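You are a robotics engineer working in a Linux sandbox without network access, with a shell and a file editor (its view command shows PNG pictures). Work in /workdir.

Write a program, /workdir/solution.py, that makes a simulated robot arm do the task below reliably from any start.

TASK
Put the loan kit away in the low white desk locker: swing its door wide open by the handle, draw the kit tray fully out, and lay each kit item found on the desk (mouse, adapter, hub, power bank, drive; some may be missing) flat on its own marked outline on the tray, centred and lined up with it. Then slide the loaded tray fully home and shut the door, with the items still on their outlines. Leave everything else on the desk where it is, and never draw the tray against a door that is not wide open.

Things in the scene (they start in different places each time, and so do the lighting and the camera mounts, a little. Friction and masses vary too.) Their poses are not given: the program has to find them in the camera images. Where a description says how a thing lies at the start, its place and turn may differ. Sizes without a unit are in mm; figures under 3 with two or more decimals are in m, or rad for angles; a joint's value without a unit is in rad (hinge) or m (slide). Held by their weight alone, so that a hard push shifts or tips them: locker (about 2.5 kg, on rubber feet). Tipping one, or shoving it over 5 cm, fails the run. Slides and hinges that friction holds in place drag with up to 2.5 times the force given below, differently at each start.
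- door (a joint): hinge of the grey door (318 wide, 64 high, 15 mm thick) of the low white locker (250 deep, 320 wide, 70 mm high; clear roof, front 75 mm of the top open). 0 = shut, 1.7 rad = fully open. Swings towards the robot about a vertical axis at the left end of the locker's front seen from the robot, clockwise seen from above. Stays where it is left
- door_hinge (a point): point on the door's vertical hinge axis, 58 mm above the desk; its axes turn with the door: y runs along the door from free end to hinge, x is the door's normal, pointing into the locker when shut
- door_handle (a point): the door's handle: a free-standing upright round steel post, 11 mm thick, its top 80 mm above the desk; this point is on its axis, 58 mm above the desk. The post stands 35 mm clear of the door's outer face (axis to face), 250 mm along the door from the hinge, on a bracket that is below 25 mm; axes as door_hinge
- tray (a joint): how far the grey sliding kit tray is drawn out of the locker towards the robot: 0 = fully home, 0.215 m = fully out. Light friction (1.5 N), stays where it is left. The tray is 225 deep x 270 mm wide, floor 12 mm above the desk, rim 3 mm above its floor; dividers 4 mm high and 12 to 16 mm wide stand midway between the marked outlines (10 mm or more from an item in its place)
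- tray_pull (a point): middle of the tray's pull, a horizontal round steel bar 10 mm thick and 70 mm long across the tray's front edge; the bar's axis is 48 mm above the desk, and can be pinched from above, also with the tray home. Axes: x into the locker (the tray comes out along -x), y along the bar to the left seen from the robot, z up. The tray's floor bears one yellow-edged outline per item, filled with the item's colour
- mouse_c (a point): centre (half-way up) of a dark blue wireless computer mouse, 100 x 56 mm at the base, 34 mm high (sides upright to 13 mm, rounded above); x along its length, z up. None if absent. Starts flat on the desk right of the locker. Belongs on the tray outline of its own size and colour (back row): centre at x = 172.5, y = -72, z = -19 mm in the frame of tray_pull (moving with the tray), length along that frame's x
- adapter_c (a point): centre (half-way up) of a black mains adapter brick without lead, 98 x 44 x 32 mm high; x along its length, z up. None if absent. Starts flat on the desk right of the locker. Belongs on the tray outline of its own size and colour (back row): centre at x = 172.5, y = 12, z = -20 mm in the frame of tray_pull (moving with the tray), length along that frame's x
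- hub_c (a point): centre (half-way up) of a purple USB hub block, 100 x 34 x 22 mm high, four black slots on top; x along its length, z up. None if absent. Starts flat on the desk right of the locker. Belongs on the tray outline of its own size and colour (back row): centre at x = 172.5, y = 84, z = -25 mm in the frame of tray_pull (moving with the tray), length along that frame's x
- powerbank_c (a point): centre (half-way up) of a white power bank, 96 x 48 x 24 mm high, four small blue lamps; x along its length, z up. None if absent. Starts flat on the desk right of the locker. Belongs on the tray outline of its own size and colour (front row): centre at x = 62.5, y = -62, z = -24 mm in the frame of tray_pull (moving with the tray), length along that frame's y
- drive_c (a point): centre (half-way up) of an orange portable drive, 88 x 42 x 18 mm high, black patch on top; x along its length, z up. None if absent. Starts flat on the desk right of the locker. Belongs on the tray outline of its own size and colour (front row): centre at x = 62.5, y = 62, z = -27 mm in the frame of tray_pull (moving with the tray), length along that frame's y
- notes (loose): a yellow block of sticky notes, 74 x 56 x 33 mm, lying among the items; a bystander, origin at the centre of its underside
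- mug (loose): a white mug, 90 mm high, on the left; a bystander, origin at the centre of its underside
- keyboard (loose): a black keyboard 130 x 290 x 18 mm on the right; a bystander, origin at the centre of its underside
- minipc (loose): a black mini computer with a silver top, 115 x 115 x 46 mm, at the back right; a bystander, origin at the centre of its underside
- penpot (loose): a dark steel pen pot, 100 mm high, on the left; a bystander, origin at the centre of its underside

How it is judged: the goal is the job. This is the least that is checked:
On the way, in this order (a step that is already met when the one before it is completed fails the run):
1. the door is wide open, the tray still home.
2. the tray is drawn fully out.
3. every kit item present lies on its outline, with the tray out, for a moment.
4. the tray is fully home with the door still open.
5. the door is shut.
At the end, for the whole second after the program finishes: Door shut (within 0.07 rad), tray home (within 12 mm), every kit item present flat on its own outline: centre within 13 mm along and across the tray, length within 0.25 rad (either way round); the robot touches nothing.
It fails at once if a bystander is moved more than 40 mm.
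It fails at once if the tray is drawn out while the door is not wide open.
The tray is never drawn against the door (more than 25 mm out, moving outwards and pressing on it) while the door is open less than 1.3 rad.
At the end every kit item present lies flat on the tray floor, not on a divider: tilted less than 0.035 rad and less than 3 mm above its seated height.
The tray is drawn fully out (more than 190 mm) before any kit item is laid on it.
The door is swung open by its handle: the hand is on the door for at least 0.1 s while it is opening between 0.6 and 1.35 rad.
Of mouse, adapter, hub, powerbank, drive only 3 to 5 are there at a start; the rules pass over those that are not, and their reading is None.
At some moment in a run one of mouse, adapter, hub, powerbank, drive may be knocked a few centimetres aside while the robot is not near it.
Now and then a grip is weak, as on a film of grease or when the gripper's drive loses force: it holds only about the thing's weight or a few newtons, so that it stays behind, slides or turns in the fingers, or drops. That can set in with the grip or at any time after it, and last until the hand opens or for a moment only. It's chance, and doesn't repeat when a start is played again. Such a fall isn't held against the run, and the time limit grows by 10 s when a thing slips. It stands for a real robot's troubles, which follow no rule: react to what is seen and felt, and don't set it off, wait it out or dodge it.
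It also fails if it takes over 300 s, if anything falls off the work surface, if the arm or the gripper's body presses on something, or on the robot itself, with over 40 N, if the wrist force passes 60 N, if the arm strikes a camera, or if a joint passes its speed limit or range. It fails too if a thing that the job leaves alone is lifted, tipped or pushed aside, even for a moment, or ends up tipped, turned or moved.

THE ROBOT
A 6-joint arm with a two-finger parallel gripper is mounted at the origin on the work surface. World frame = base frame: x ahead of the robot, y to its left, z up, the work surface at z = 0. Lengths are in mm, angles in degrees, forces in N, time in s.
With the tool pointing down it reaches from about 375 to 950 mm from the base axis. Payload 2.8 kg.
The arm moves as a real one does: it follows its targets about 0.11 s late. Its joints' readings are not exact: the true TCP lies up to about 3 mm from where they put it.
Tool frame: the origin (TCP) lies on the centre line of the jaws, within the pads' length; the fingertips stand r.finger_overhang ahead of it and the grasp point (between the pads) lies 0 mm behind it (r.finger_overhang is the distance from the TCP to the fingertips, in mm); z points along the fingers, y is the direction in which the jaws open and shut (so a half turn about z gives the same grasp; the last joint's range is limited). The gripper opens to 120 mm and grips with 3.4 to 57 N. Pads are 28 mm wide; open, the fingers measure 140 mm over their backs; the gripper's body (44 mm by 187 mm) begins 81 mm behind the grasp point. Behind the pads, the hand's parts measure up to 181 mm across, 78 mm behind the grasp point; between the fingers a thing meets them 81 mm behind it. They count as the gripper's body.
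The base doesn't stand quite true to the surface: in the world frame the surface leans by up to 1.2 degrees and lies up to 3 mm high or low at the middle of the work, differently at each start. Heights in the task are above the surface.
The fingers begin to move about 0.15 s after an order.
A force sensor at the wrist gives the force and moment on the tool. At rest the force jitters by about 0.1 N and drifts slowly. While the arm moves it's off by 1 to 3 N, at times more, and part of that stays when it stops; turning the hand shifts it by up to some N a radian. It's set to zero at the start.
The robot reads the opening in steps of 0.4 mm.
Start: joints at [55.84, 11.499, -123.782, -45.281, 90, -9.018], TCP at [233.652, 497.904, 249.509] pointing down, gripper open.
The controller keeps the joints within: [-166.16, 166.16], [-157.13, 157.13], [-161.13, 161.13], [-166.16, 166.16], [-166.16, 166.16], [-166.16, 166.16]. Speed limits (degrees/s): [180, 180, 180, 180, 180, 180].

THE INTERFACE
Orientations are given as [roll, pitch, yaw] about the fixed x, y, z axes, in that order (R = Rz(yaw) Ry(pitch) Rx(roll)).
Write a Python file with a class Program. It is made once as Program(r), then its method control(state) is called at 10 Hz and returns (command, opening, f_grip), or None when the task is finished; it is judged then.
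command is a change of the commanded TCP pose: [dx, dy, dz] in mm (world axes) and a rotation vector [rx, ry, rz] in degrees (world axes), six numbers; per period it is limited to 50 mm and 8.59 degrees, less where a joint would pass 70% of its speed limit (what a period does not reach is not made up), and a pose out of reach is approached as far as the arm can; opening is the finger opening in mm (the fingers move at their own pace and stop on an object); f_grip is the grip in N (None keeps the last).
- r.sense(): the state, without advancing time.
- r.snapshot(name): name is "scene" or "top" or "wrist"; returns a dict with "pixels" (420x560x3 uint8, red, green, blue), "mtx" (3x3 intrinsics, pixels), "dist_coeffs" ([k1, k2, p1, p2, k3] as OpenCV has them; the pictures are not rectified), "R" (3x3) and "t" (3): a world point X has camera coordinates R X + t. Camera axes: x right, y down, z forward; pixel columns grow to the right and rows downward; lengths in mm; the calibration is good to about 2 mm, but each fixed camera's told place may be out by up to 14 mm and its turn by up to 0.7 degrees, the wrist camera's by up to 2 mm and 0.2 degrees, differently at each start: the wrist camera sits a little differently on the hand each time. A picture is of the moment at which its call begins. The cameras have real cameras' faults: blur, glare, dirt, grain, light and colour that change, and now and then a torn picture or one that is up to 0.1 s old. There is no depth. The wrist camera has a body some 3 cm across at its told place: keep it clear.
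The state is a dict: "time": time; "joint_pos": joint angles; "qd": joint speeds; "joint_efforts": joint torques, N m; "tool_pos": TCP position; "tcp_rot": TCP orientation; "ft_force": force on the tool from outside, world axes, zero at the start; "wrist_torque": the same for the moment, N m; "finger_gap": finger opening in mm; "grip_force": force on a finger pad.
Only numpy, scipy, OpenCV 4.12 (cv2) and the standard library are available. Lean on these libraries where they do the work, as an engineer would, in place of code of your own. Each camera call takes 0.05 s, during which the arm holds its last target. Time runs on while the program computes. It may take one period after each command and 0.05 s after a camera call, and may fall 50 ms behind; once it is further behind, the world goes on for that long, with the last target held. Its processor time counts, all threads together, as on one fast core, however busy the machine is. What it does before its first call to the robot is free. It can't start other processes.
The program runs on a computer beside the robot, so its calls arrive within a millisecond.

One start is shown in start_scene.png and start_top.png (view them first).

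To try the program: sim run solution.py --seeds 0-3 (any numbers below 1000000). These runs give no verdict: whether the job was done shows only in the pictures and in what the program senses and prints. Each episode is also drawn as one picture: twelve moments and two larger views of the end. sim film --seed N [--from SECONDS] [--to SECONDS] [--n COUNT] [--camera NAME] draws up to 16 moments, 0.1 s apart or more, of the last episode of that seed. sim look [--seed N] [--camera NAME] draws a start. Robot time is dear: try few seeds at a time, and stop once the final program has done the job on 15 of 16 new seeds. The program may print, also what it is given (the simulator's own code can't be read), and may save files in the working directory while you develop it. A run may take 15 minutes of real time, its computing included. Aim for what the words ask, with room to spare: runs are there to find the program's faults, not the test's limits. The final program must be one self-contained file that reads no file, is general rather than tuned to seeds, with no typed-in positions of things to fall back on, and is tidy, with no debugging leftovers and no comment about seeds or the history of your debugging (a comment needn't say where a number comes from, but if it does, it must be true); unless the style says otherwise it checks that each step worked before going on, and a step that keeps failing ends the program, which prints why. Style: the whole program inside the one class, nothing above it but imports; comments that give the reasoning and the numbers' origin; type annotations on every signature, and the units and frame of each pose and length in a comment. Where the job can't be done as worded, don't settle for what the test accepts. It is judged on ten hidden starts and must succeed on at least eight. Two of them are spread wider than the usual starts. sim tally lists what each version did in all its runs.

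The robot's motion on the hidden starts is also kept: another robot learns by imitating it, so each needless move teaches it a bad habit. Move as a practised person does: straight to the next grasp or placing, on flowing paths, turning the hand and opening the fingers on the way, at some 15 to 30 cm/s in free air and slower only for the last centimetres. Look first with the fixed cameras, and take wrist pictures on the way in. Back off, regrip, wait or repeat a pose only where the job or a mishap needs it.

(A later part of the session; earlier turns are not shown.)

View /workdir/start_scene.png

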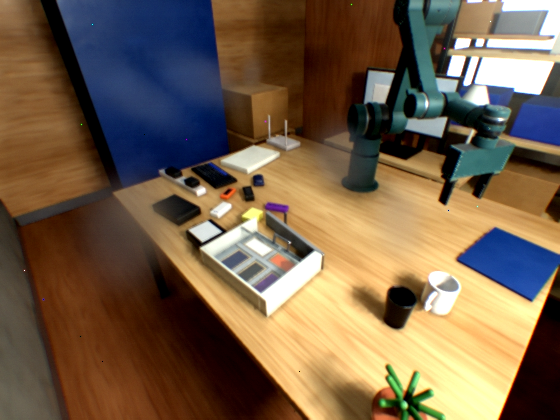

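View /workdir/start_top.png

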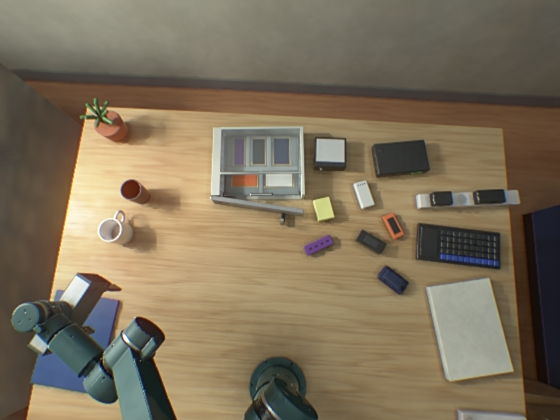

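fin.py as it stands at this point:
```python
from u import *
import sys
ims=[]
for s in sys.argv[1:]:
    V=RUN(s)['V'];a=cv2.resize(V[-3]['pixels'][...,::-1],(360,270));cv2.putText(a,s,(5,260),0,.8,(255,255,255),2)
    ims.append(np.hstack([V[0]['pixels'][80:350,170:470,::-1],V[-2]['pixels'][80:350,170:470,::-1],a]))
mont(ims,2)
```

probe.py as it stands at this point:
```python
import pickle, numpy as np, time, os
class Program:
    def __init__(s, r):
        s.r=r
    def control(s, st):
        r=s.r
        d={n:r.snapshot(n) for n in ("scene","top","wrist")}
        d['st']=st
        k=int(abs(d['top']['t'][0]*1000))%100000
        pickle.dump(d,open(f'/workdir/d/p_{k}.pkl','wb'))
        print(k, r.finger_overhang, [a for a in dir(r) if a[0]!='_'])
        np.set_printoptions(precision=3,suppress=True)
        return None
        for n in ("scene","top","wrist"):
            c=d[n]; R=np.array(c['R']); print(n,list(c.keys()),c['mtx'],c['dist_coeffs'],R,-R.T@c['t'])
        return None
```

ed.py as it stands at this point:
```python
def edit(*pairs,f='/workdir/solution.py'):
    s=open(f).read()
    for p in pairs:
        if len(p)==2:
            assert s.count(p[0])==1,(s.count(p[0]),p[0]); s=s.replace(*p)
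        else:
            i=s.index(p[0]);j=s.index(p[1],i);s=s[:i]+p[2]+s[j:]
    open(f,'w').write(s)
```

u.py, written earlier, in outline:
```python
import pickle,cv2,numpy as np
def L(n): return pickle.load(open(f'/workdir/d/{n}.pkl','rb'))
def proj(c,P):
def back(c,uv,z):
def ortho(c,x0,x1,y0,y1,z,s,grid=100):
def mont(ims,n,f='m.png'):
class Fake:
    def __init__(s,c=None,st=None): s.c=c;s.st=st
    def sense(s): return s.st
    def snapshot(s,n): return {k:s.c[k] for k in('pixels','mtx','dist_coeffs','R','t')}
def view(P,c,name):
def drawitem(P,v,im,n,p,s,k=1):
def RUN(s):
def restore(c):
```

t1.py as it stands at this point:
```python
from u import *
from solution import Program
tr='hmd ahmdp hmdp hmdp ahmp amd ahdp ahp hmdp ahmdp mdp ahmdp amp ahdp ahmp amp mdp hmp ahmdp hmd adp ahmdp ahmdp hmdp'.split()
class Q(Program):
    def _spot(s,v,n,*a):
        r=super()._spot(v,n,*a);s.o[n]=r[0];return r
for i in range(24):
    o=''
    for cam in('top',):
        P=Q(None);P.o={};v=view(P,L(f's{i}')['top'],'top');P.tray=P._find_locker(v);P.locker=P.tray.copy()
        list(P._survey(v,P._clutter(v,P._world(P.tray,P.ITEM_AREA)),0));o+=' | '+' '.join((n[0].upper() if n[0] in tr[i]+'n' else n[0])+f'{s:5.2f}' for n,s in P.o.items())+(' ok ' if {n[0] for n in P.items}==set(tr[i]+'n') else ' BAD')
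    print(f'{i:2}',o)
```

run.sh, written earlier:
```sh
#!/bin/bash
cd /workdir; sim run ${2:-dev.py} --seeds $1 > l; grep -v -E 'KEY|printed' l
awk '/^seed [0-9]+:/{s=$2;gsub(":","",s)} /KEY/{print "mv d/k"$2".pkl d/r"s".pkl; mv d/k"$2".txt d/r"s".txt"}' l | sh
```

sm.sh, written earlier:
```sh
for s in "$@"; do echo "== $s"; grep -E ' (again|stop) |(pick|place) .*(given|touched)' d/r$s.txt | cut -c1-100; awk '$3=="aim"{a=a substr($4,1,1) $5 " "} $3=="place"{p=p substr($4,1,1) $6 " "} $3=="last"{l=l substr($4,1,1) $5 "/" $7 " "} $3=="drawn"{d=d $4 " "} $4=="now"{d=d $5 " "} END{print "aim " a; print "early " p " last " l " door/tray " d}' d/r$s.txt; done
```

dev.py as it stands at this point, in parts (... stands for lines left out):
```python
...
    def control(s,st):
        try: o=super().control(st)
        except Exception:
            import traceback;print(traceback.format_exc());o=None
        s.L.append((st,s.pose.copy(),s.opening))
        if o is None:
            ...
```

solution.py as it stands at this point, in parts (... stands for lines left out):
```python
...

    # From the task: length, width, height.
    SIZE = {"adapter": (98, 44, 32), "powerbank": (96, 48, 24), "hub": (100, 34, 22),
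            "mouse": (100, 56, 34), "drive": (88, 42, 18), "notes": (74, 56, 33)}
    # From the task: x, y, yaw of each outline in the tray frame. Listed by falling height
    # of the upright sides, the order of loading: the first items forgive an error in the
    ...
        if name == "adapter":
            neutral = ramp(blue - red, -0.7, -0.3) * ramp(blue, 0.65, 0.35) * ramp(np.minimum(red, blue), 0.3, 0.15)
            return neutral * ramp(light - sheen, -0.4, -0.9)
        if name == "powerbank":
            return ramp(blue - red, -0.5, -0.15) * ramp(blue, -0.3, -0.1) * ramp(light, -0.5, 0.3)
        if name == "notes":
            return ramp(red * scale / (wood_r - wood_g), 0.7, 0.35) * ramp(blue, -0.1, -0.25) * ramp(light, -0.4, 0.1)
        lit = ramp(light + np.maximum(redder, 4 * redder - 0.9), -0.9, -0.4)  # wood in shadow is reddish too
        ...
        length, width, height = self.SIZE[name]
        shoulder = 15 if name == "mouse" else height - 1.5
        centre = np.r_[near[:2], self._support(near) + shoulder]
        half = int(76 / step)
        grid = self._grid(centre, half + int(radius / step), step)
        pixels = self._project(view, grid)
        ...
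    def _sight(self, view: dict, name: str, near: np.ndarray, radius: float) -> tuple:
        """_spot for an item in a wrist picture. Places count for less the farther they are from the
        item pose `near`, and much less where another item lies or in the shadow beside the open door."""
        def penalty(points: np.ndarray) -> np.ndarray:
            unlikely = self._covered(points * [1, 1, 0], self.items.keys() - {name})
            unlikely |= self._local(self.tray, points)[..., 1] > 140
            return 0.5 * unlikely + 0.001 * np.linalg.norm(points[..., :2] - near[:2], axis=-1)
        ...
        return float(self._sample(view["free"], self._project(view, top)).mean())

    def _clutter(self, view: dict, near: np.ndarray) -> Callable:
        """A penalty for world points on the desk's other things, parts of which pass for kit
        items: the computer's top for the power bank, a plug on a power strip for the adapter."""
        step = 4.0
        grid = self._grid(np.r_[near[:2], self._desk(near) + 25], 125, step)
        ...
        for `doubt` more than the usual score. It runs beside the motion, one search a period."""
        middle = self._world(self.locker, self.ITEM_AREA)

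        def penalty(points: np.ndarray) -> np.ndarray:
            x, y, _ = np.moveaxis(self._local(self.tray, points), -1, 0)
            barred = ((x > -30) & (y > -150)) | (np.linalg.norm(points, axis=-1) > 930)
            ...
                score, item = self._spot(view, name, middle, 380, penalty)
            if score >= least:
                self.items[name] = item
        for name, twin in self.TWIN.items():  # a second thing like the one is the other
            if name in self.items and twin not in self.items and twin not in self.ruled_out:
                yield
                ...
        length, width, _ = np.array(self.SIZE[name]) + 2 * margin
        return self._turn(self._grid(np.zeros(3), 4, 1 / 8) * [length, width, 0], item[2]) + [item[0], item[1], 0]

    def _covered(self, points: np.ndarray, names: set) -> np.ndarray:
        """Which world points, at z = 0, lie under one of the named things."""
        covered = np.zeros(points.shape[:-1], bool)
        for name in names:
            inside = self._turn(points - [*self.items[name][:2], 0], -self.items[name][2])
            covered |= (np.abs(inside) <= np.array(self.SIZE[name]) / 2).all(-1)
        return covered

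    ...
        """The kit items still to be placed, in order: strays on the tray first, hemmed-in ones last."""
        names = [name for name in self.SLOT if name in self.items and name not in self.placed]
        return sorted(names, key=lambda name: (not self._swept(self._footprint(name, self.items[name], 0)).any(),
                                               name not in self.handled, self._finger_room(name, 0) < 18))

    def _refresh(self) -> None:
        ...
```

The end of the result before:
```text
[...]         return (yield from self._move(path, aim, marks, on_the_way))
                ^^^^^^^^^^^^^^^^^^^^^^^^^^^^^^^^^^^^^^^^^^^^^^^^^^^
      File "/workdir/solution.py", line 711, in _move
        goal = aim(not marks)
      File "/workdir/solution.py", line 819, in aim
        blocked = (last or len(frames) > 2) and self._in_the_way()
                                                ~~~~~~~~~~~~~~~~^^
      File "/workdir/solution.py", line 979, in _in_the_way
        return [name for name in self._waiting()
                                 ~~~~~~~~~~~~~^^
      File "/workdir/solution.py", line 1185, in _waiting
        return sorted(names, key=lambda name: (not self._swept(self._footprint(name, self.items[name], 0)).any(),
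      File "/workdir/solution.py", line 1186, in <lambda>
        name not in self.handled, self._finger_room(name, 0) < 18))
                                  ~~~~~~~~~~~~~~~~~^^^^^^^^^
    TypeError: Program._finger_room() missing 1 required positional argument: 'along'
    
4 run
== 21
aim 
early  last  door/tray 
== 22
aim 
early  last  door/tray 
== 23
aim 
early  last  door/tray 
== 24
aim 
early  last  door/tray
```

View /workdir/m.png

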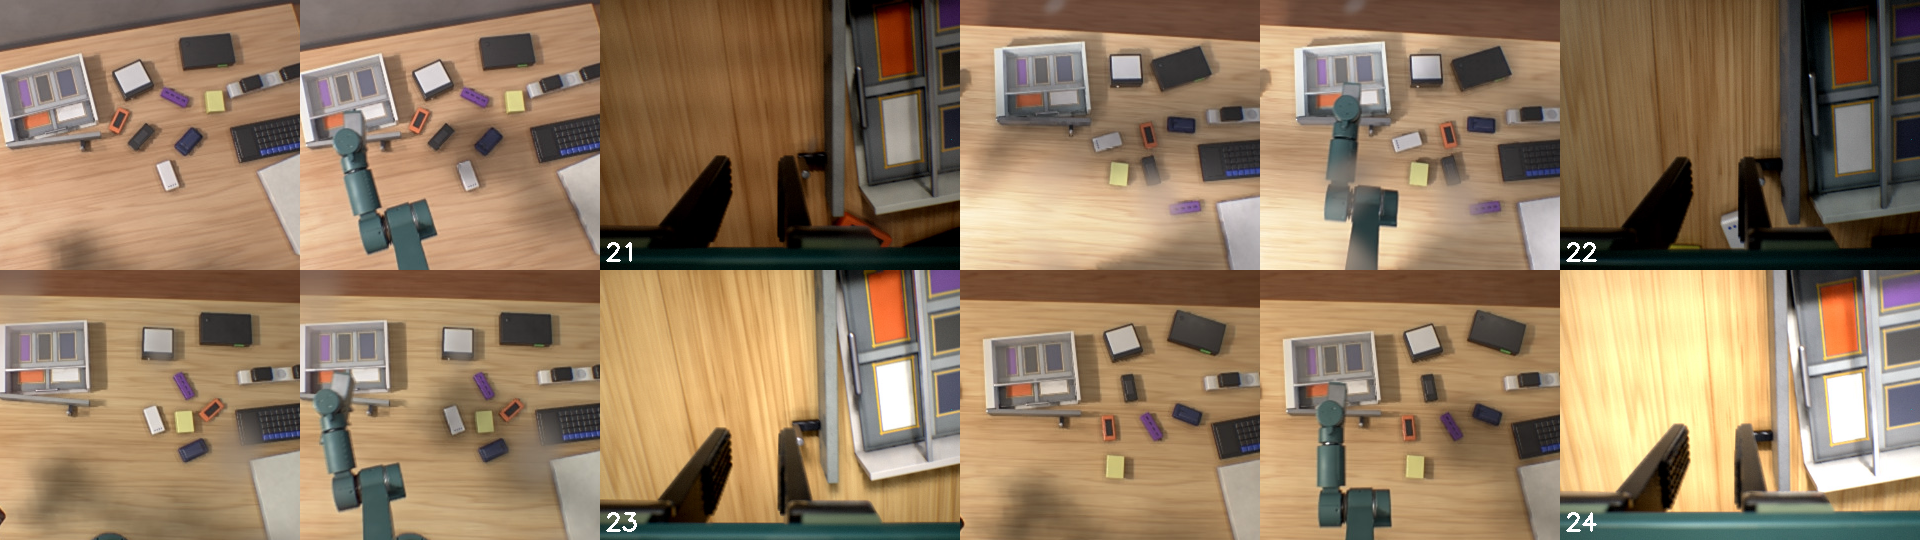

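```bash
cd /workdir; sed -i 's/self._finger_room(name, 0) </self._finger_room(name, 0, 0) </' solution.py; sed -i 's/print(traceback.format_exc())/print(traceback.format_exc()[-500:])/' dev.py; ./run.sh 21 dev2.py | grep -v drawn; if ! grep -q Error l; then ./run.sh 22-24 dev2.py | grep -v drawn; fi; sh sm.sh $(seq 21 24); python3 fin.py $(seq 21 24)
```

View /workdir/m.png

```text
seed 21: ran (76.61 s, 0.76 s of it while the program computed)
  peaks (forces smoothed over 0.04 s; joint_speed as a share of its limit): {'wrist_N': 14.57, 'joint_speed': 0.44}
    The adapter slipped from the fingers.
    The powerbank slipped from the fingers.
    The powerbank is off its outline.
    The adapter is off its outline.
    Put away: adapter, drive, hub, mouse, powerbank.
1 run
seed 22: ran (40.89 s, 0.59 s of it while the program computed)
  peaks (forces smoothed over 0.04 s; joint_speed as a share of its limit): {'wrist_N': 34.3, 'joint_speed': 0.57}
    The adapter slipped from the fingers.
    Stopped: the powerbank could not be put in its place
seed 23: ran (65.74 s, 1.14 s of it while the program computed)
  peaks (forces smoothed over 0.04 s; joint_speed as a share of its limit): {'wrist_N': 18.46, 'joint_speed': 0.46}
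    The mouse slipped from the fingers.
    The mouse slipped from the fingers.
    Put away: drive, hub, mouse, powerbank.
seed 24: ran (42.83 s, 0.47 s of it while the program computed)
  peaks (forces smoothed over 0.04 s; joint_speed as a share of its limit): {'wrist_N': 34.47, 'joint_speed': 0.51}
    The adapter slipped from the fingers.
    Stopped: the powerbank could not be put in its place
3 run
== 21
15.1 #10 stop DROP
15.2 #10 stop DROP
15.8 #10 place adapter given up 67.65 [4.1 1.6 2. ] [ -1.7 -14.2  -0.9] 0.37
17.2 #11 again adapter 1.46 [534.4 -99.1 123. ]
26.4 #20 stop DROP
26.4 #20 stop DROP
27.1 #20 place powerbank given up 69.75 [-1.   0.5  0.6] [ -1.4 -11.2   3.2] 0.37
28.4 #21 again powerbank 1.61 [384.9 -34.9  54. ]
48.0 #44 pick powerbank given up 0 0 68.00 [-0.1 -0.3 -0.9]
aim a1.35 a1.53 a1.51 a1.47 a1.48 a1.47 p0.57 p1.06 p1.57 p1.68 p1.70 p1.68 h0.94 h0.79 h1.36 d1.34 d1.36 d1.38 p1.55 m1.16 m1.18 m1.15 a1.28 a1.23 a1.45 
early aup a-1.25 pup p-0.77 h-2.12 d0.20 m-1.97 a0.25  last a0.97/3.52 d1.33/1.88 h1.45/3.15 m0.54/0.52 p1.13/1.71  door/tray 95.27 214.69 1.14 0.54 
== 22
16.6 #10 stop DROP
16.7 #10 stop DROP
17.1 #11 place adapter given up 46.81 [ 0.4 -0.8  2.6] [-0.8 -6.3 12. ] 29.36
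18.6 #12 again adapter 1.28 [567.1 125.1  27. ]
26.2 #21 pick powerbank touched 0 0 68.00 [-2.3  0.5 23. ]
27.3 #22 again powerbank 1.14 [ 794.8 -130.3    6. ]
28.5 #25 pick powerbank touched 0 0 68.00 [-7.5  2.  27.9]
29.7 #26 again powerbank 1.17 [ 802.8 -133.3    6. ]
30.9 #29 pick powerbank touched 0 0 68.00 [-7.4  1.4 25.6]
32.1 #30 again powerbank 1.18 [ 809.3 -134.8    6. ]
33.3 #33 pick powerbank touched 0 0 68.00 [-6.6  2.5 25.5]
34.5 #34 again powerbank 1.17 [ 815.8 -136.3    6. ]
35.7 #37 pick powerbank touched 0 0 68.00 [-6.7  2.1 26. ]
36.9 #38 again powerbank 1.17 [ 823.8 -138.8    6. ]
38.2 #41 pick powerbank touched 0 0 68.00 [-6.9  1.5 26.1]
39.4 #42 again powerbank 1.18 [ 829.3 -140.3    6. ]
aim a1.44 a1.22 a1.41 a1.27 a1.27 a1.35 p1.04 p1.21 p1.15 p1.15 p1.17 p1.14 p1.19 p1.17 p1.14 p1.18 p1.17 p1.13 p1.18 p1.18 p1.16 p1.19 p1.19 p1.15 
early aup a2.67  last  door/tray 94.99 213.54 
== 23
16.1 #10 stop DROP
16.2 #10 stop DROP
16.8 #10 place mouse given up 69.15 [ 2.  -0.4 -0.3] [ -3.1 -11.6   1.8] 0.73
18.3 #11 again mouse 1.38 [ 385.6 -151.1  114. ]
21.0 #14 stop DROP
21.1 #14 stop DROP
21.7 #14 place mouse given up 68.47 [-1.7 -1.2 -0.5] [-4.5 -7.8  1.5] 0.73
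23.2 #15 again mouse 1.40 [429.8 -72.1 123. ]
55.7 #45 stop 0.00 (2.51 2.21 1.45 13.80)
aim a1.12 a1.52 a1.43 m1.45 m1.49 m1.47 m1.42 m1.42 m1.39 p0.68 p1.04 p1.42 h1.43 h1.18 h1.25 d1.37 d1.38 d1.21 
early mup mup m-1.32 p-1.93 h-2.36 d-2.12  last d0.59/2.49 h1.11/2.40 m0.34/0.45 p0.99/1.49  door/tray 95.11 213.92 1.01 0.54 
== 24
16.4 #10 stop DROP
16.5 #10 stop DROP
16.9 #10 place adapter given up 67.21 [ 0.1 -2.1 -0.1] [  2.6 -25.    8.9] 16.15
18.4 #11 again adapter 1.03 [509.4  21.2  12. ]
26.7 #20 pick powerbank touched 0 0 68.00 [-0.1 -0.1 20.3]
28.3 #21 again powerbank 1.10 [ 790.3 -127.5   18. ]
30.7 #24 pick powerbank touched 0 0 68.00 [-7.4  2.1 25.1]
31.9 #25 again powerbank 1.12 [ 785.3 -128.5   18. ]
33.0 #28 pick powerbank touched 0 0 68.00 [-1.9  2.1 18.2]
34.1 #29 again powerbank 1.13 [ 790.3 -129.5   18. ]
35.3 #32 pick powerbank touched 0 0 68.00 [-9.1  2.  26.4]
36.5 #33 again powerbank 1.12 [ 796.8 -132.    18. ]
37.7 #36 pick powerbank touched 0 0 68.00 [-8.5  3.  24.7]
38.9 #37 again powerbank 1.11 [ 801.8 -134.5   18. ]
40.1 #40 pick powerbank touched 0 0 68.00 [-8.5  2.2 24.9]
41.3 #41 again powerbank 1.12 [ 808.3 -135.5   18. ]
aim a1.26 a1.10 a1.37 a1.13 a1.19 a1.13 p0.97 p1.11 p1.14 p1.13 p1.05 p1.17 p1.13 p1.16 p1.14 p1.13 p1.14 p1.15 p1.15 p1.18 p1.14 p1.13 p1.14 p1.14 
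early aup a0.38  last  door/tray 95.18 213.52
```

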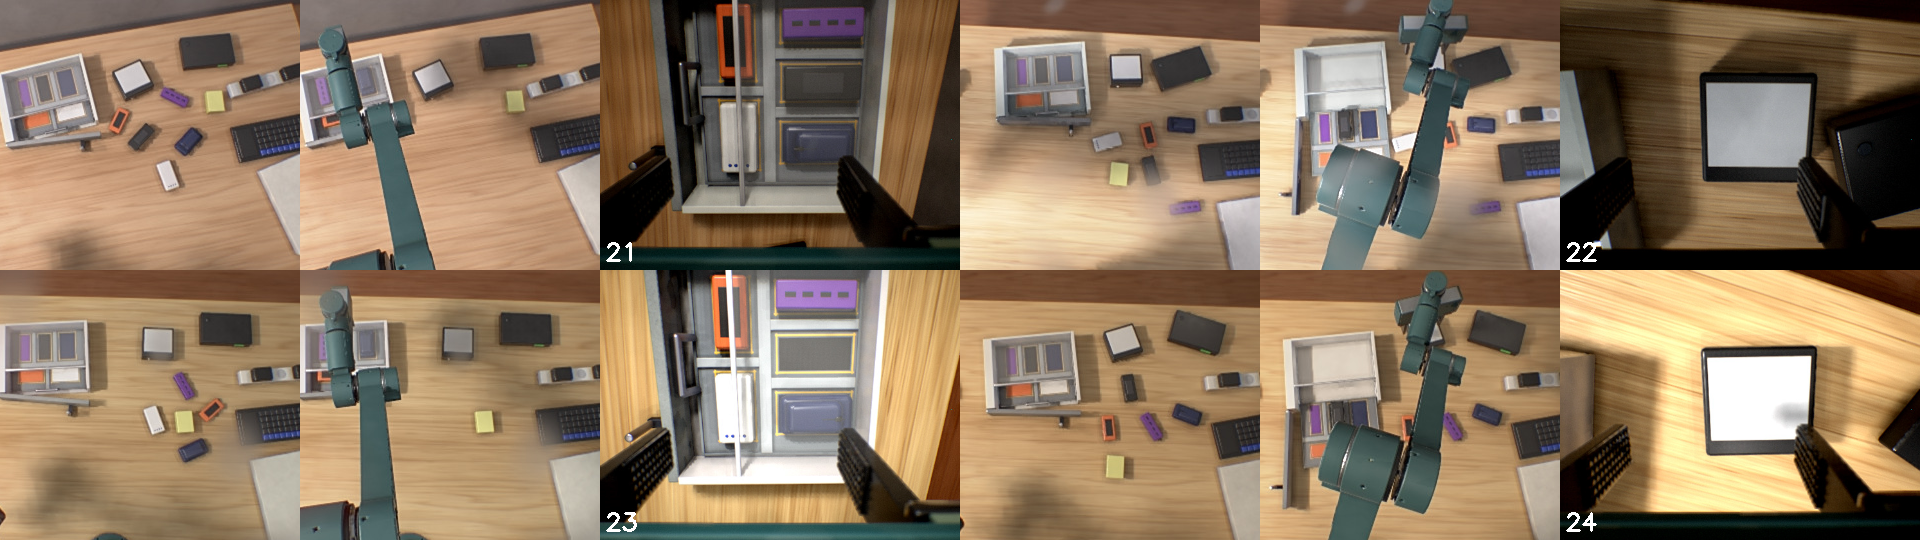

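```bash
cd /workdir; sim run probe.py --seeds 24-87 > l; awk '/^seed [0-9]+:/{s=$2;gsub(":","",s)} /11.0 \[/{print "mv d/p_"$1".pkl d/s"s".pkl"}' l | sh; tail -1 l
python3 - <<'E'
from ed import edit
edit(('"notes": (74, 56, 33)}','"notes": (74, 56, 33), "minipc": (115, 115, 46)}'),
('half = int(76 / step)','half = int((np.hypot(length, width) / 2 + 20) / step)'),
('''        if name == "powerbank":
            return ramp(blue - red, -0.5, -0.15) * ramp(blue, -0.3, -0.1) * ramp(light, -0.5, 0.3)
''','''        if name == "powerbank":  # the top camera need not tell it from the tray, so allows more shade
            return ramp(blue - red, -0.5, -0.15) * ramp(blue, -0.3, -0.1) * ramp(light - 2 * sheen, -1.0, -0.2)
        if name == "minipc":  # its silver top, grown by the black rim
            top = (ramp(blue - red, -0.7, -0.35) * ramp(light, -1.0, -0.4)).astype(np.float32)
            return cv2.dilate(top, None, iterations=round(5 / step))
'''),
('        def penalty(points: np.ndarray) -> np.ndarray:\n            x, y, _','        for name, twin in','''        def barred(points: np.ndarray) -> np.ndarray:
            x, y, _ = np.moveaxis(self._local(self.tray, points), -1, 0)
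            away = ((x > -30) & (y > -150)) | (np.linalg.norm(points, axis=-1) > 1000)
            return 9.0 * (away | self._covered(points * [1, 1, 0], set(self.items), 12))

        def penalty(points: np.ndarray) -> np.ndarray:
            return barred(points) + clutter(points) + 9.0 * (np.linalg.norm(points, axis=-1) > 930)

        if "minipc" not in self.items:  # first, as its top passes for the power bank
            yield
            score, item = self._spot(view, "minipc", self._world(self.locker, [150, -380, 0]), 260, barred)
            if score > 0.85:
                self.items["minipc"] = item
        found = {}
        for name in [name for name in (*self.SLOT, "notes") if name not in self.items and name not in self.ruled_out]:
            yield
            found[name] = self._spot(view, name, middle, 380, penalty)
        # The rounded mouse scores some 0.2 less than a box.
        for name in sorted(found, key=lambda name: -found[name][0] - 0.2 * (name == "mouse")):
            # Absent things score up to 0.4; the look-alikes of black and white reach 0.6 and 0.7.
            (score, item), least = found[name], doubt + {"powerbank": 0.85, "adapter": 0.68}.get(name, 0.5)
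            if score >= least and barred(item * [1, 1, 0]):
                yield  # a better match has claimed this spot
                score, item = self._spot(view, name, middle, 380, penalty)
            if score >= least:
                self.items[name] = item
'''),
('names: set) -> np.ndarray:','names: set, margin: float = 0.0) -> np.ndarray:'),('lie under one of the named things.','lie within a margin of one of the named things.'),
('np.array(self.SIZE[name]) / 2).all(-1)','np.array(self.SIZE[name]) / 2 + margin).all(-1)'),
("parts of which pass for kit\n        items: the computer's top for the power bank, a plug on a power strip for the adapter.","parts of which pass for kit\n        items: a book's corner for the power bank, a plug on a power strip for the adapter."),
)
E
cat > t1.py <<'E'
from u import *
from solution import Program
import sys,os
from multiprocessing import Pool
class Q(Program):
    def _spot(s,v,n,*a):
        r=super()._spot(v,n,*a);s.o['2'+n if n in s.items else n]=r;return r
def f(i):
    c=RUN(i[1:])['V'][0] if i[0]=='r' else L(i)['top']
    P=Q(None);P.o={};v=view(P,c,'top');P.tray=P._find_locker(v);P.locker=P.tray.copy();P.door=P._fit_door(v,np.arange(0,45,.5),np.zeros(1))[0]
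    list(P._survey(v,P._clutter(v,P._world(P.tray,P.ITEM_AREA)),0))
    im=np.ascontiguousarray(v['pixels'][...,::-1])
    for n,p in P.items.items():
        uv=P._project(v,np.r_[p[:2],20]).astype(int);cv2.putText(im,'X' if n=='minipc' else n[0].upper(),(uv[0]+5,uv[1]-5),0,.45,(0,0,255),2)
    im=im[80:350,150:470].copy();cv2.putText(im,i,(5,262),0,.6,(0,0,0),2)
    bad='NOTES' if 'notes' in P.items and P._swept(P._footprint('notes',P.items['notes'],0)).any() else ''
    return im,f'{i} {P.tray[0]:.0f} {P.tray[1]:.0f} {P.tray[5]:.0f} d{P.door} '+' '.join((n[:2].upper() if n in P.items else n[:2])+f'{s[0]:.2f}' for n,s in P.o.items())+f' {P._in_the_way()}{bad}'
R=Pool(4).map(f,sys.argv[1:])
print('\n'.join(r[1] for r in R))
mont([r[0] for r in R[:36]],6)
if len(R)>36:mont([r[0] for r in R[36:72]],6,'m1.png')
E
export OPENBLAS_NUM_THREADS=1; python3 t1.py r22 r24 $(for i in $(seq 24 87); do [ -f d/s$i.pkl ] && echo s$i; done) s11 s2 s23 s5
```

View /workdir/m.png

```text
64 run
r22 612 95 9 d9.0 MI1.16 AD0.83 PO1.16 HU1.01 DR0.99 MO1.13 NO1.33 ['powerbank']
r24 537 150 9 d7.0 MI1.22 AD1.09 po0.69 HU1.21 DR1.01 MO0.89 NO1.31 []
s24 537 150 9 d7.0 MI1.22 AD1.09 po0.71 HU1.21 DR1.02 MO0.89 NO1.31 []
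s25 557 165 9 d2.0 MI1.12 ad0.64 PO1.18 HU1.23 DR1.08 MO1.00 NO1.31 2m0.32 []
s26 582 185 9 d9.0 MI1.05 AD1.25 PO1.31 HU1.14 DR1.01 MO1.22 NO1.37 []
s27 586 157 6 d11.5 MI1.18 AD1.18 PO1.33 HU1.24 DR0.99 MO1.07 NO1.36 []
s28 628 179 12 d3.5 MI1.21 AD1.17 PO1.32 hu0.26 DR0.94 mo0.25 NO1.37 2a0.52 []
s29 571 7 6 d1.5 MI1.09 AD0.99 po0.68 hu0.31 DR1.07 MO0.32 NO1.25 2a0.82 []
s30 557 90 9 d8.0 MI1.13 AD1.25 PO1.28 HU1.20 DR0.91 mo0.32 NO1.41 2a0.44 []
s31 642 80 9 d10.5 MI1.11 AD1.22 PO0.88 HU1.20 DR0.95 MO1.06 NO1.38 ['drive']
s32 591 217 6 d7.5 MI1.17 ad0.48 PO1.28 HU1.21 DR0.94 MO0.82 NO1.28 2m0.21 []
s33 531 212 6 d7.0 MI1.22 AD1.23 PO1.28 HU1.23 DR1.00 MO0.96 NO1.35 []
s34 532 200 9 d5.5 MI1.18 AD1.28 po0.53 HU1.21 DR0.89 MO0.46 NO1.01 2a0.77 []
s35 552 165 9 d11.0 MI1.15 AD1.29 PO1.31 HU1.16 dr0.39 mo0.35 NO1.32 2a0.35 []
s36 611 162 6 d7.5 MI1.10 AD1.22 PO1.32 HU1.22 DR1.00 MO1.00 NO1.38 []
s37 552 205 9 d3.0 MI1.20 AD1.30 PO1.33 HU1.17 DR1.03 MO1.04 NO1.32 []
s38 602 205 9 d11.5 MI1.19 AD1.23 PO1.32 HU1.26 DR0.95 MO1.00 NO1.38 []
s39 571 172 6 d7.5 mi0.60 AD1.18 PO1.09 HU1.20 dr0.27 mo0.23 NO1.30 2a0.53 []
s40 570 153 3 d5.5 MI1.18 AD1.17 PO0.91 HU1.24 dr0.32 MO1.10 NO1.30 []
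s41 657 45 9 d9.5 MI1.10 AD1.23 PO1.26 hu0.29 DR1.00 MO1.03 NO1.28 ['mouse']
s42 667 0 9 d1.0 MI1.07 ad0.53 PO1.30 hu0.28 DR0.92 MO1.04 NO1.34 2m0.36 ['mouse']
s43 592 135 9 d11.5 MI1.25 AD1.22 PO1.26 HU1.23 DR0.89 MO1.11 NO1.31 ['powerbank']
s44 643 9 12 d2.5 MI1.11 AD1.23 PO1.07 hu0.35 DR1.06 MO1.03 NO1.33 ['powerbank']
s45 647 165 9 d2.0 MI1.20 ad0.63 PO1.26 hu0.30 DR1.02 MO1.13 NO1.32 2m0.28 []
s46 536 137 6 d4.0 MI1.18 AD1.19 PO1.31 HU1.25 dr0.46 MO1.08 NO1.38 []
s47 560 208 3 d10.5 MI1.22 ad0.30 PO1.19 hu0.31 DR0.97 MO0.99 NO1.28 2m0.14 []
s48 602 195 9 d7.0 MI1.15 AD0.89 PO0.99 HU1.21 DR0.95 MO0.39 NO1.37 2a0.72 []
s49 567 100 9 d9.0 MI1.11 AD1.16 PO1.43 hu0.31 DR1.02 mo0.36 NO1.30 2a0.49 []
s50 658 -1 12 d3.0 MI1.11 AD1.28 PO1.32 HU1.19 dr0.42 mo0.29 NO1.34 2a0.47 []
s51 621 182 6 d9.5 MI1.15 AD1.14 po0.41 HU1.22 DR0.92 MO0.49 NO1.03 2a0.81 []
s52 545 198 3 d5.5 MI1.22 AD1.13 PO1.05 HU1.24 DR0.94 MO0.74 NO1.27 []
s53 542 190 9 d0.0 MI1.19 AD1.23 PO1.37 HU1.21 DR0.90 MO1.15 NO1.35 []
s54 627 40 9 d1.0 MI1.12 AD1.09 PO1.35 hu0.28 DR0.84 MO1.09 NO1.29 []
s55 621 152 6 d6.0 MI1.12 AD1.21 PO0.94 HU1.17 DR1.07 MO1.05 NO1.37 []
s56 587 100 9 d7.0 MI1.11 AD1.10 PO1.27 hu0.39 DR0.71 MO1.07 NO1.25 []
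s57 592 195 9 d8.0 MI1.15 AD1.24 PO1.18 HU1.18 DR1.08 MO0.24 NO1.37 2a1.18 []
s58 546 77 6 d9.5 MI1.14 AD1.13 PO1.14 HU1.24 DR1.12 MO0.85 NO1.32 []
s59 575 218 3 d5.5 MI1.15 AD1.13 PO1.40 HU1.17 dr0.41 MO1.05 NO1.38 []
s60 637 35 9 d9.5 MI1.17 AD1.21 PO1.37 HU1.23 DR1.02 MO0.86 NO1.34 ['powerbank', 'mouse']
s61 602 45 9 d4.5 MI1.04 AD1.28 PO1.44 hu0.28 DR0.92 mo0.38 NO1.36 2a0.34 ['powerbank']
s62 601 2 6 d7.5 MI1.10 AD1.15 PO1.32 HU1.15 DR0.90 MO1.08 NO1.38 ['adapter']
s63 532 180 9 d3.5 MI1.19 AD1.20 PO1.26 HU1.24 DR0.92 MO1.00 NO1.15 []
s64 656 157 6 d9.0 MI0.88 AD1.14 PO1.25 HU1.18 dr0.33 MO1.05 NO1.25 []
s65 555 113 3 d9.5 MI1.10 AD1.24 PO1.38 HU1.16 DR0.98 MO1.02 NO1.37 []
s66 647 55 9 d5.5 MI1.16 AD1.18 PO1.30 hu0.30 DR1.02 mo0.32 NO1.38 2a0.51 ['adapter']
s67 616 197 6 d7.0 MI1.23 AD1.22 PO1.25 hu0.33 DR0.96 mo0.29 NO1.38 2a0.43 []
s68 647 165 9 d12.0 MI1.05 ad0.64 PO1.28 HU1.23 dr0.37 MO1.10 NO1.40 2m0.34 []
s69 647 85 9 d5.5 MI1.10 AD1.14 PO0.98 HU1.13 DR0.92 MO0.98 NO1.32 ['mouse']
s70 642 65 9 d9.5 MI1.15 AD1.22 PO1.24 HU1.18 DR0.96 MO1.08 NO1.29 ['drive']
s71 547 25 9 d3.0 MI1.13 AD1.16 PO0.88 hu0.27 DR1.05 MO1.00 NO1.32 ['adapter']
s72 657 85 9 d0.0 mi0.56 ad0.67 po0.21 hu0.30 dr0.18 mo0.27 NO1.25 []
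s73 543 149 12 d4.0 MI1.20 AD1.15 PO1.28 HU1.20 DR0.88 MO0.98 NO1.32 []
s74 526 182 6 d5.0 MI1.13 AD1.25 po0.61 HU1.21 DR0.85 MO1.14 NO1.38 []
s75 592 140 9 d10.5 MI1.18 AD1.15 PO1.21 HU1.21 DR0.94 MO1.00 NO1.31 []
s76 567 210 9 d0.5 MI1.11 AD1.16 PO1.25 HU1.17 DR1.00 MO0.73 NO1.22 []
s77 656 127 6 d3.5 MI1.12 ad0.38 PO1.28 HU1.27 DR1.00 mo0.29 NO1.30 []
s78 622 210 9 d4.5 MI1.22 AD1.26 po0.53 HU1.23 dr0.41 MO0.78 NO1.24 []
s79 582 190 9 d7.0 MI1.22 AD1.24 PO1.38 hu0.32 DR0.95 mo0.32 NO1.38 2a0.41 []
s80 572 120 9 d8.0 MI1.17 AD1.08 PO1.35 HU1.24 dr0.40 MO1.05 NO1.32 []
s81 512 180 9 d5.0 MI1.18 AD1.25 po0.63 HU1.18 dr0.37 MO0.99 NO1.28 []
s82 602 45 9 d4.5 MI1.07 AD1.23 PO1.36 hu0.30 DR0.92 mo0.41 NO1.40 2a0.53 ['adapter']
s83 561 202 6 d5.0 MI1.26 AD1.17 PO1.33 HU1.24 DR0.96 MO1.10 NO1.35 []
s84 577 190 9 d2.5 MI1.20 AD1.21 PO1.31 HU1.21 DR0.91 MO0.98 NO1.31 []
s85 586 127 6 d9.0 MI1.18 AD1.22 PO0.90 HU1.17 DR0.83 MO1.16 NO1.28 []
s86 621 167 6 d4.0 MI1.18 AD1.10 PO1.30 HU1.19 DR0.91 MO0.86 NO1.34 ['hub']
s87 626 57 6 d5.0 MI1.13 AD1.21 PO1.38 HU1.20 DR0.92 MO1.05 NO1.33 ['powerbank']
s11 607 155 9 d2.0 MI1.17 AD1.19 PO1.09 HU1.19 DR0.70 MO0.52 NO0.72 []
s2 565 178 3 d6.5 MI1.20 ad0.45 PO1.21 HU1.21 DR1.01 MO0.97 NO1.31 2m0.21 []
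s23 575 223 3 d7.5 MI1.18 ad0.38 PO1.31 HU1.24 DR0.93 MO0.87 NO1.36 2m0.25 []
s5 616 92 6 d1.0 MI0.87 AD0.94 po0.48 hu0.25 DR1.08 MO1.17 NO1.27 []
```

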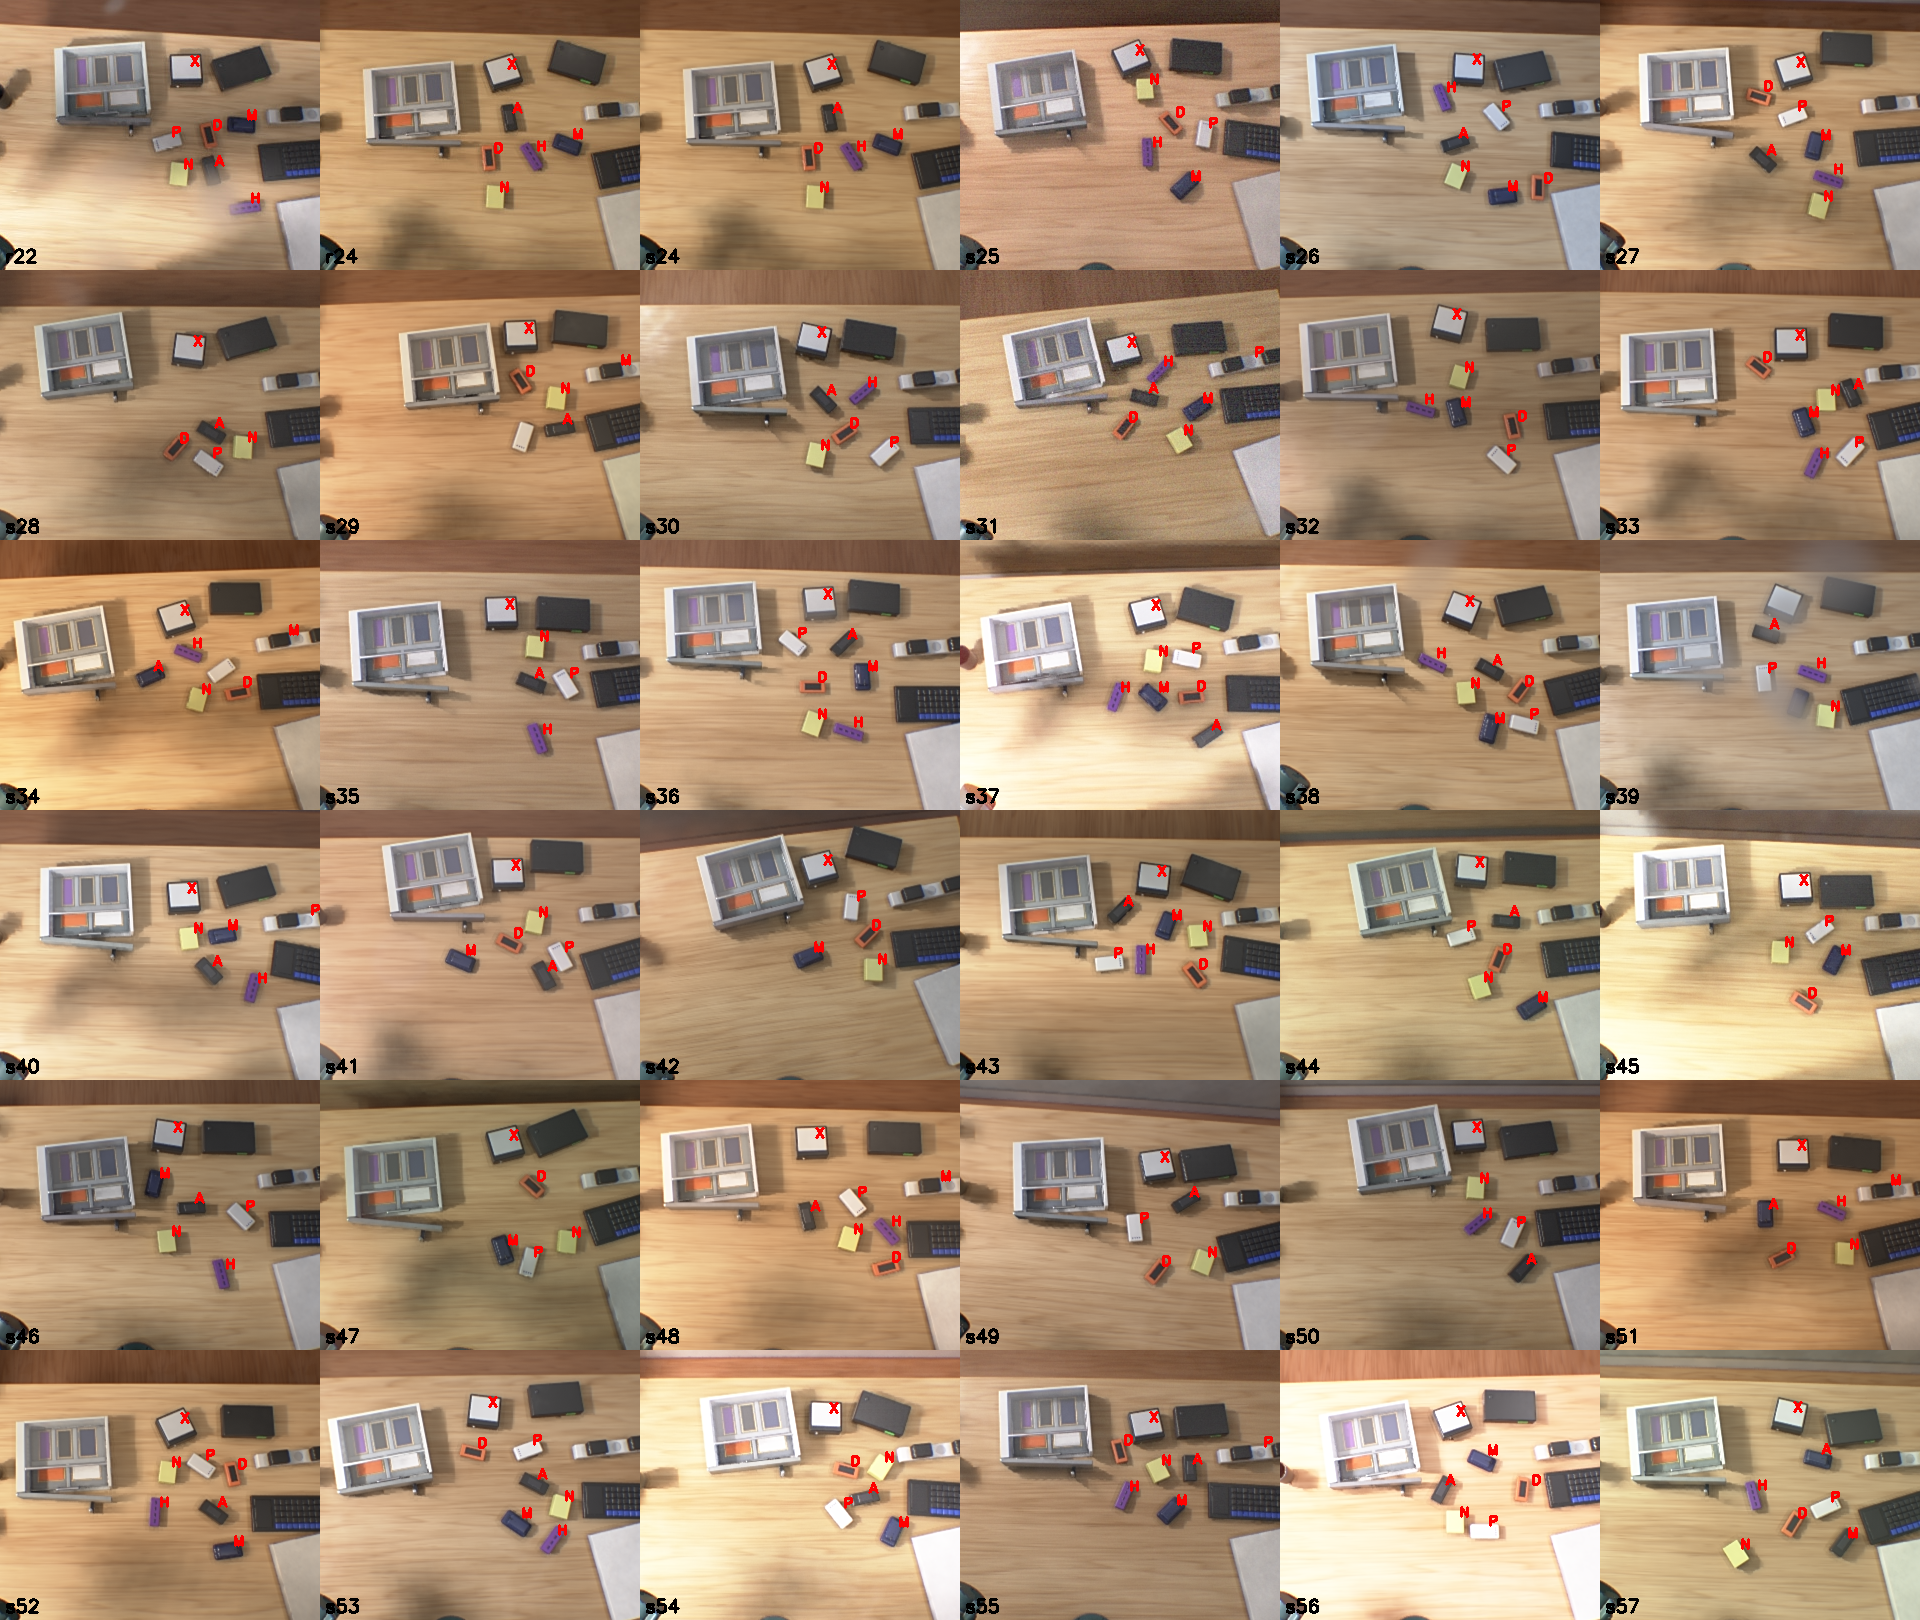

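View /workdir/m1.png

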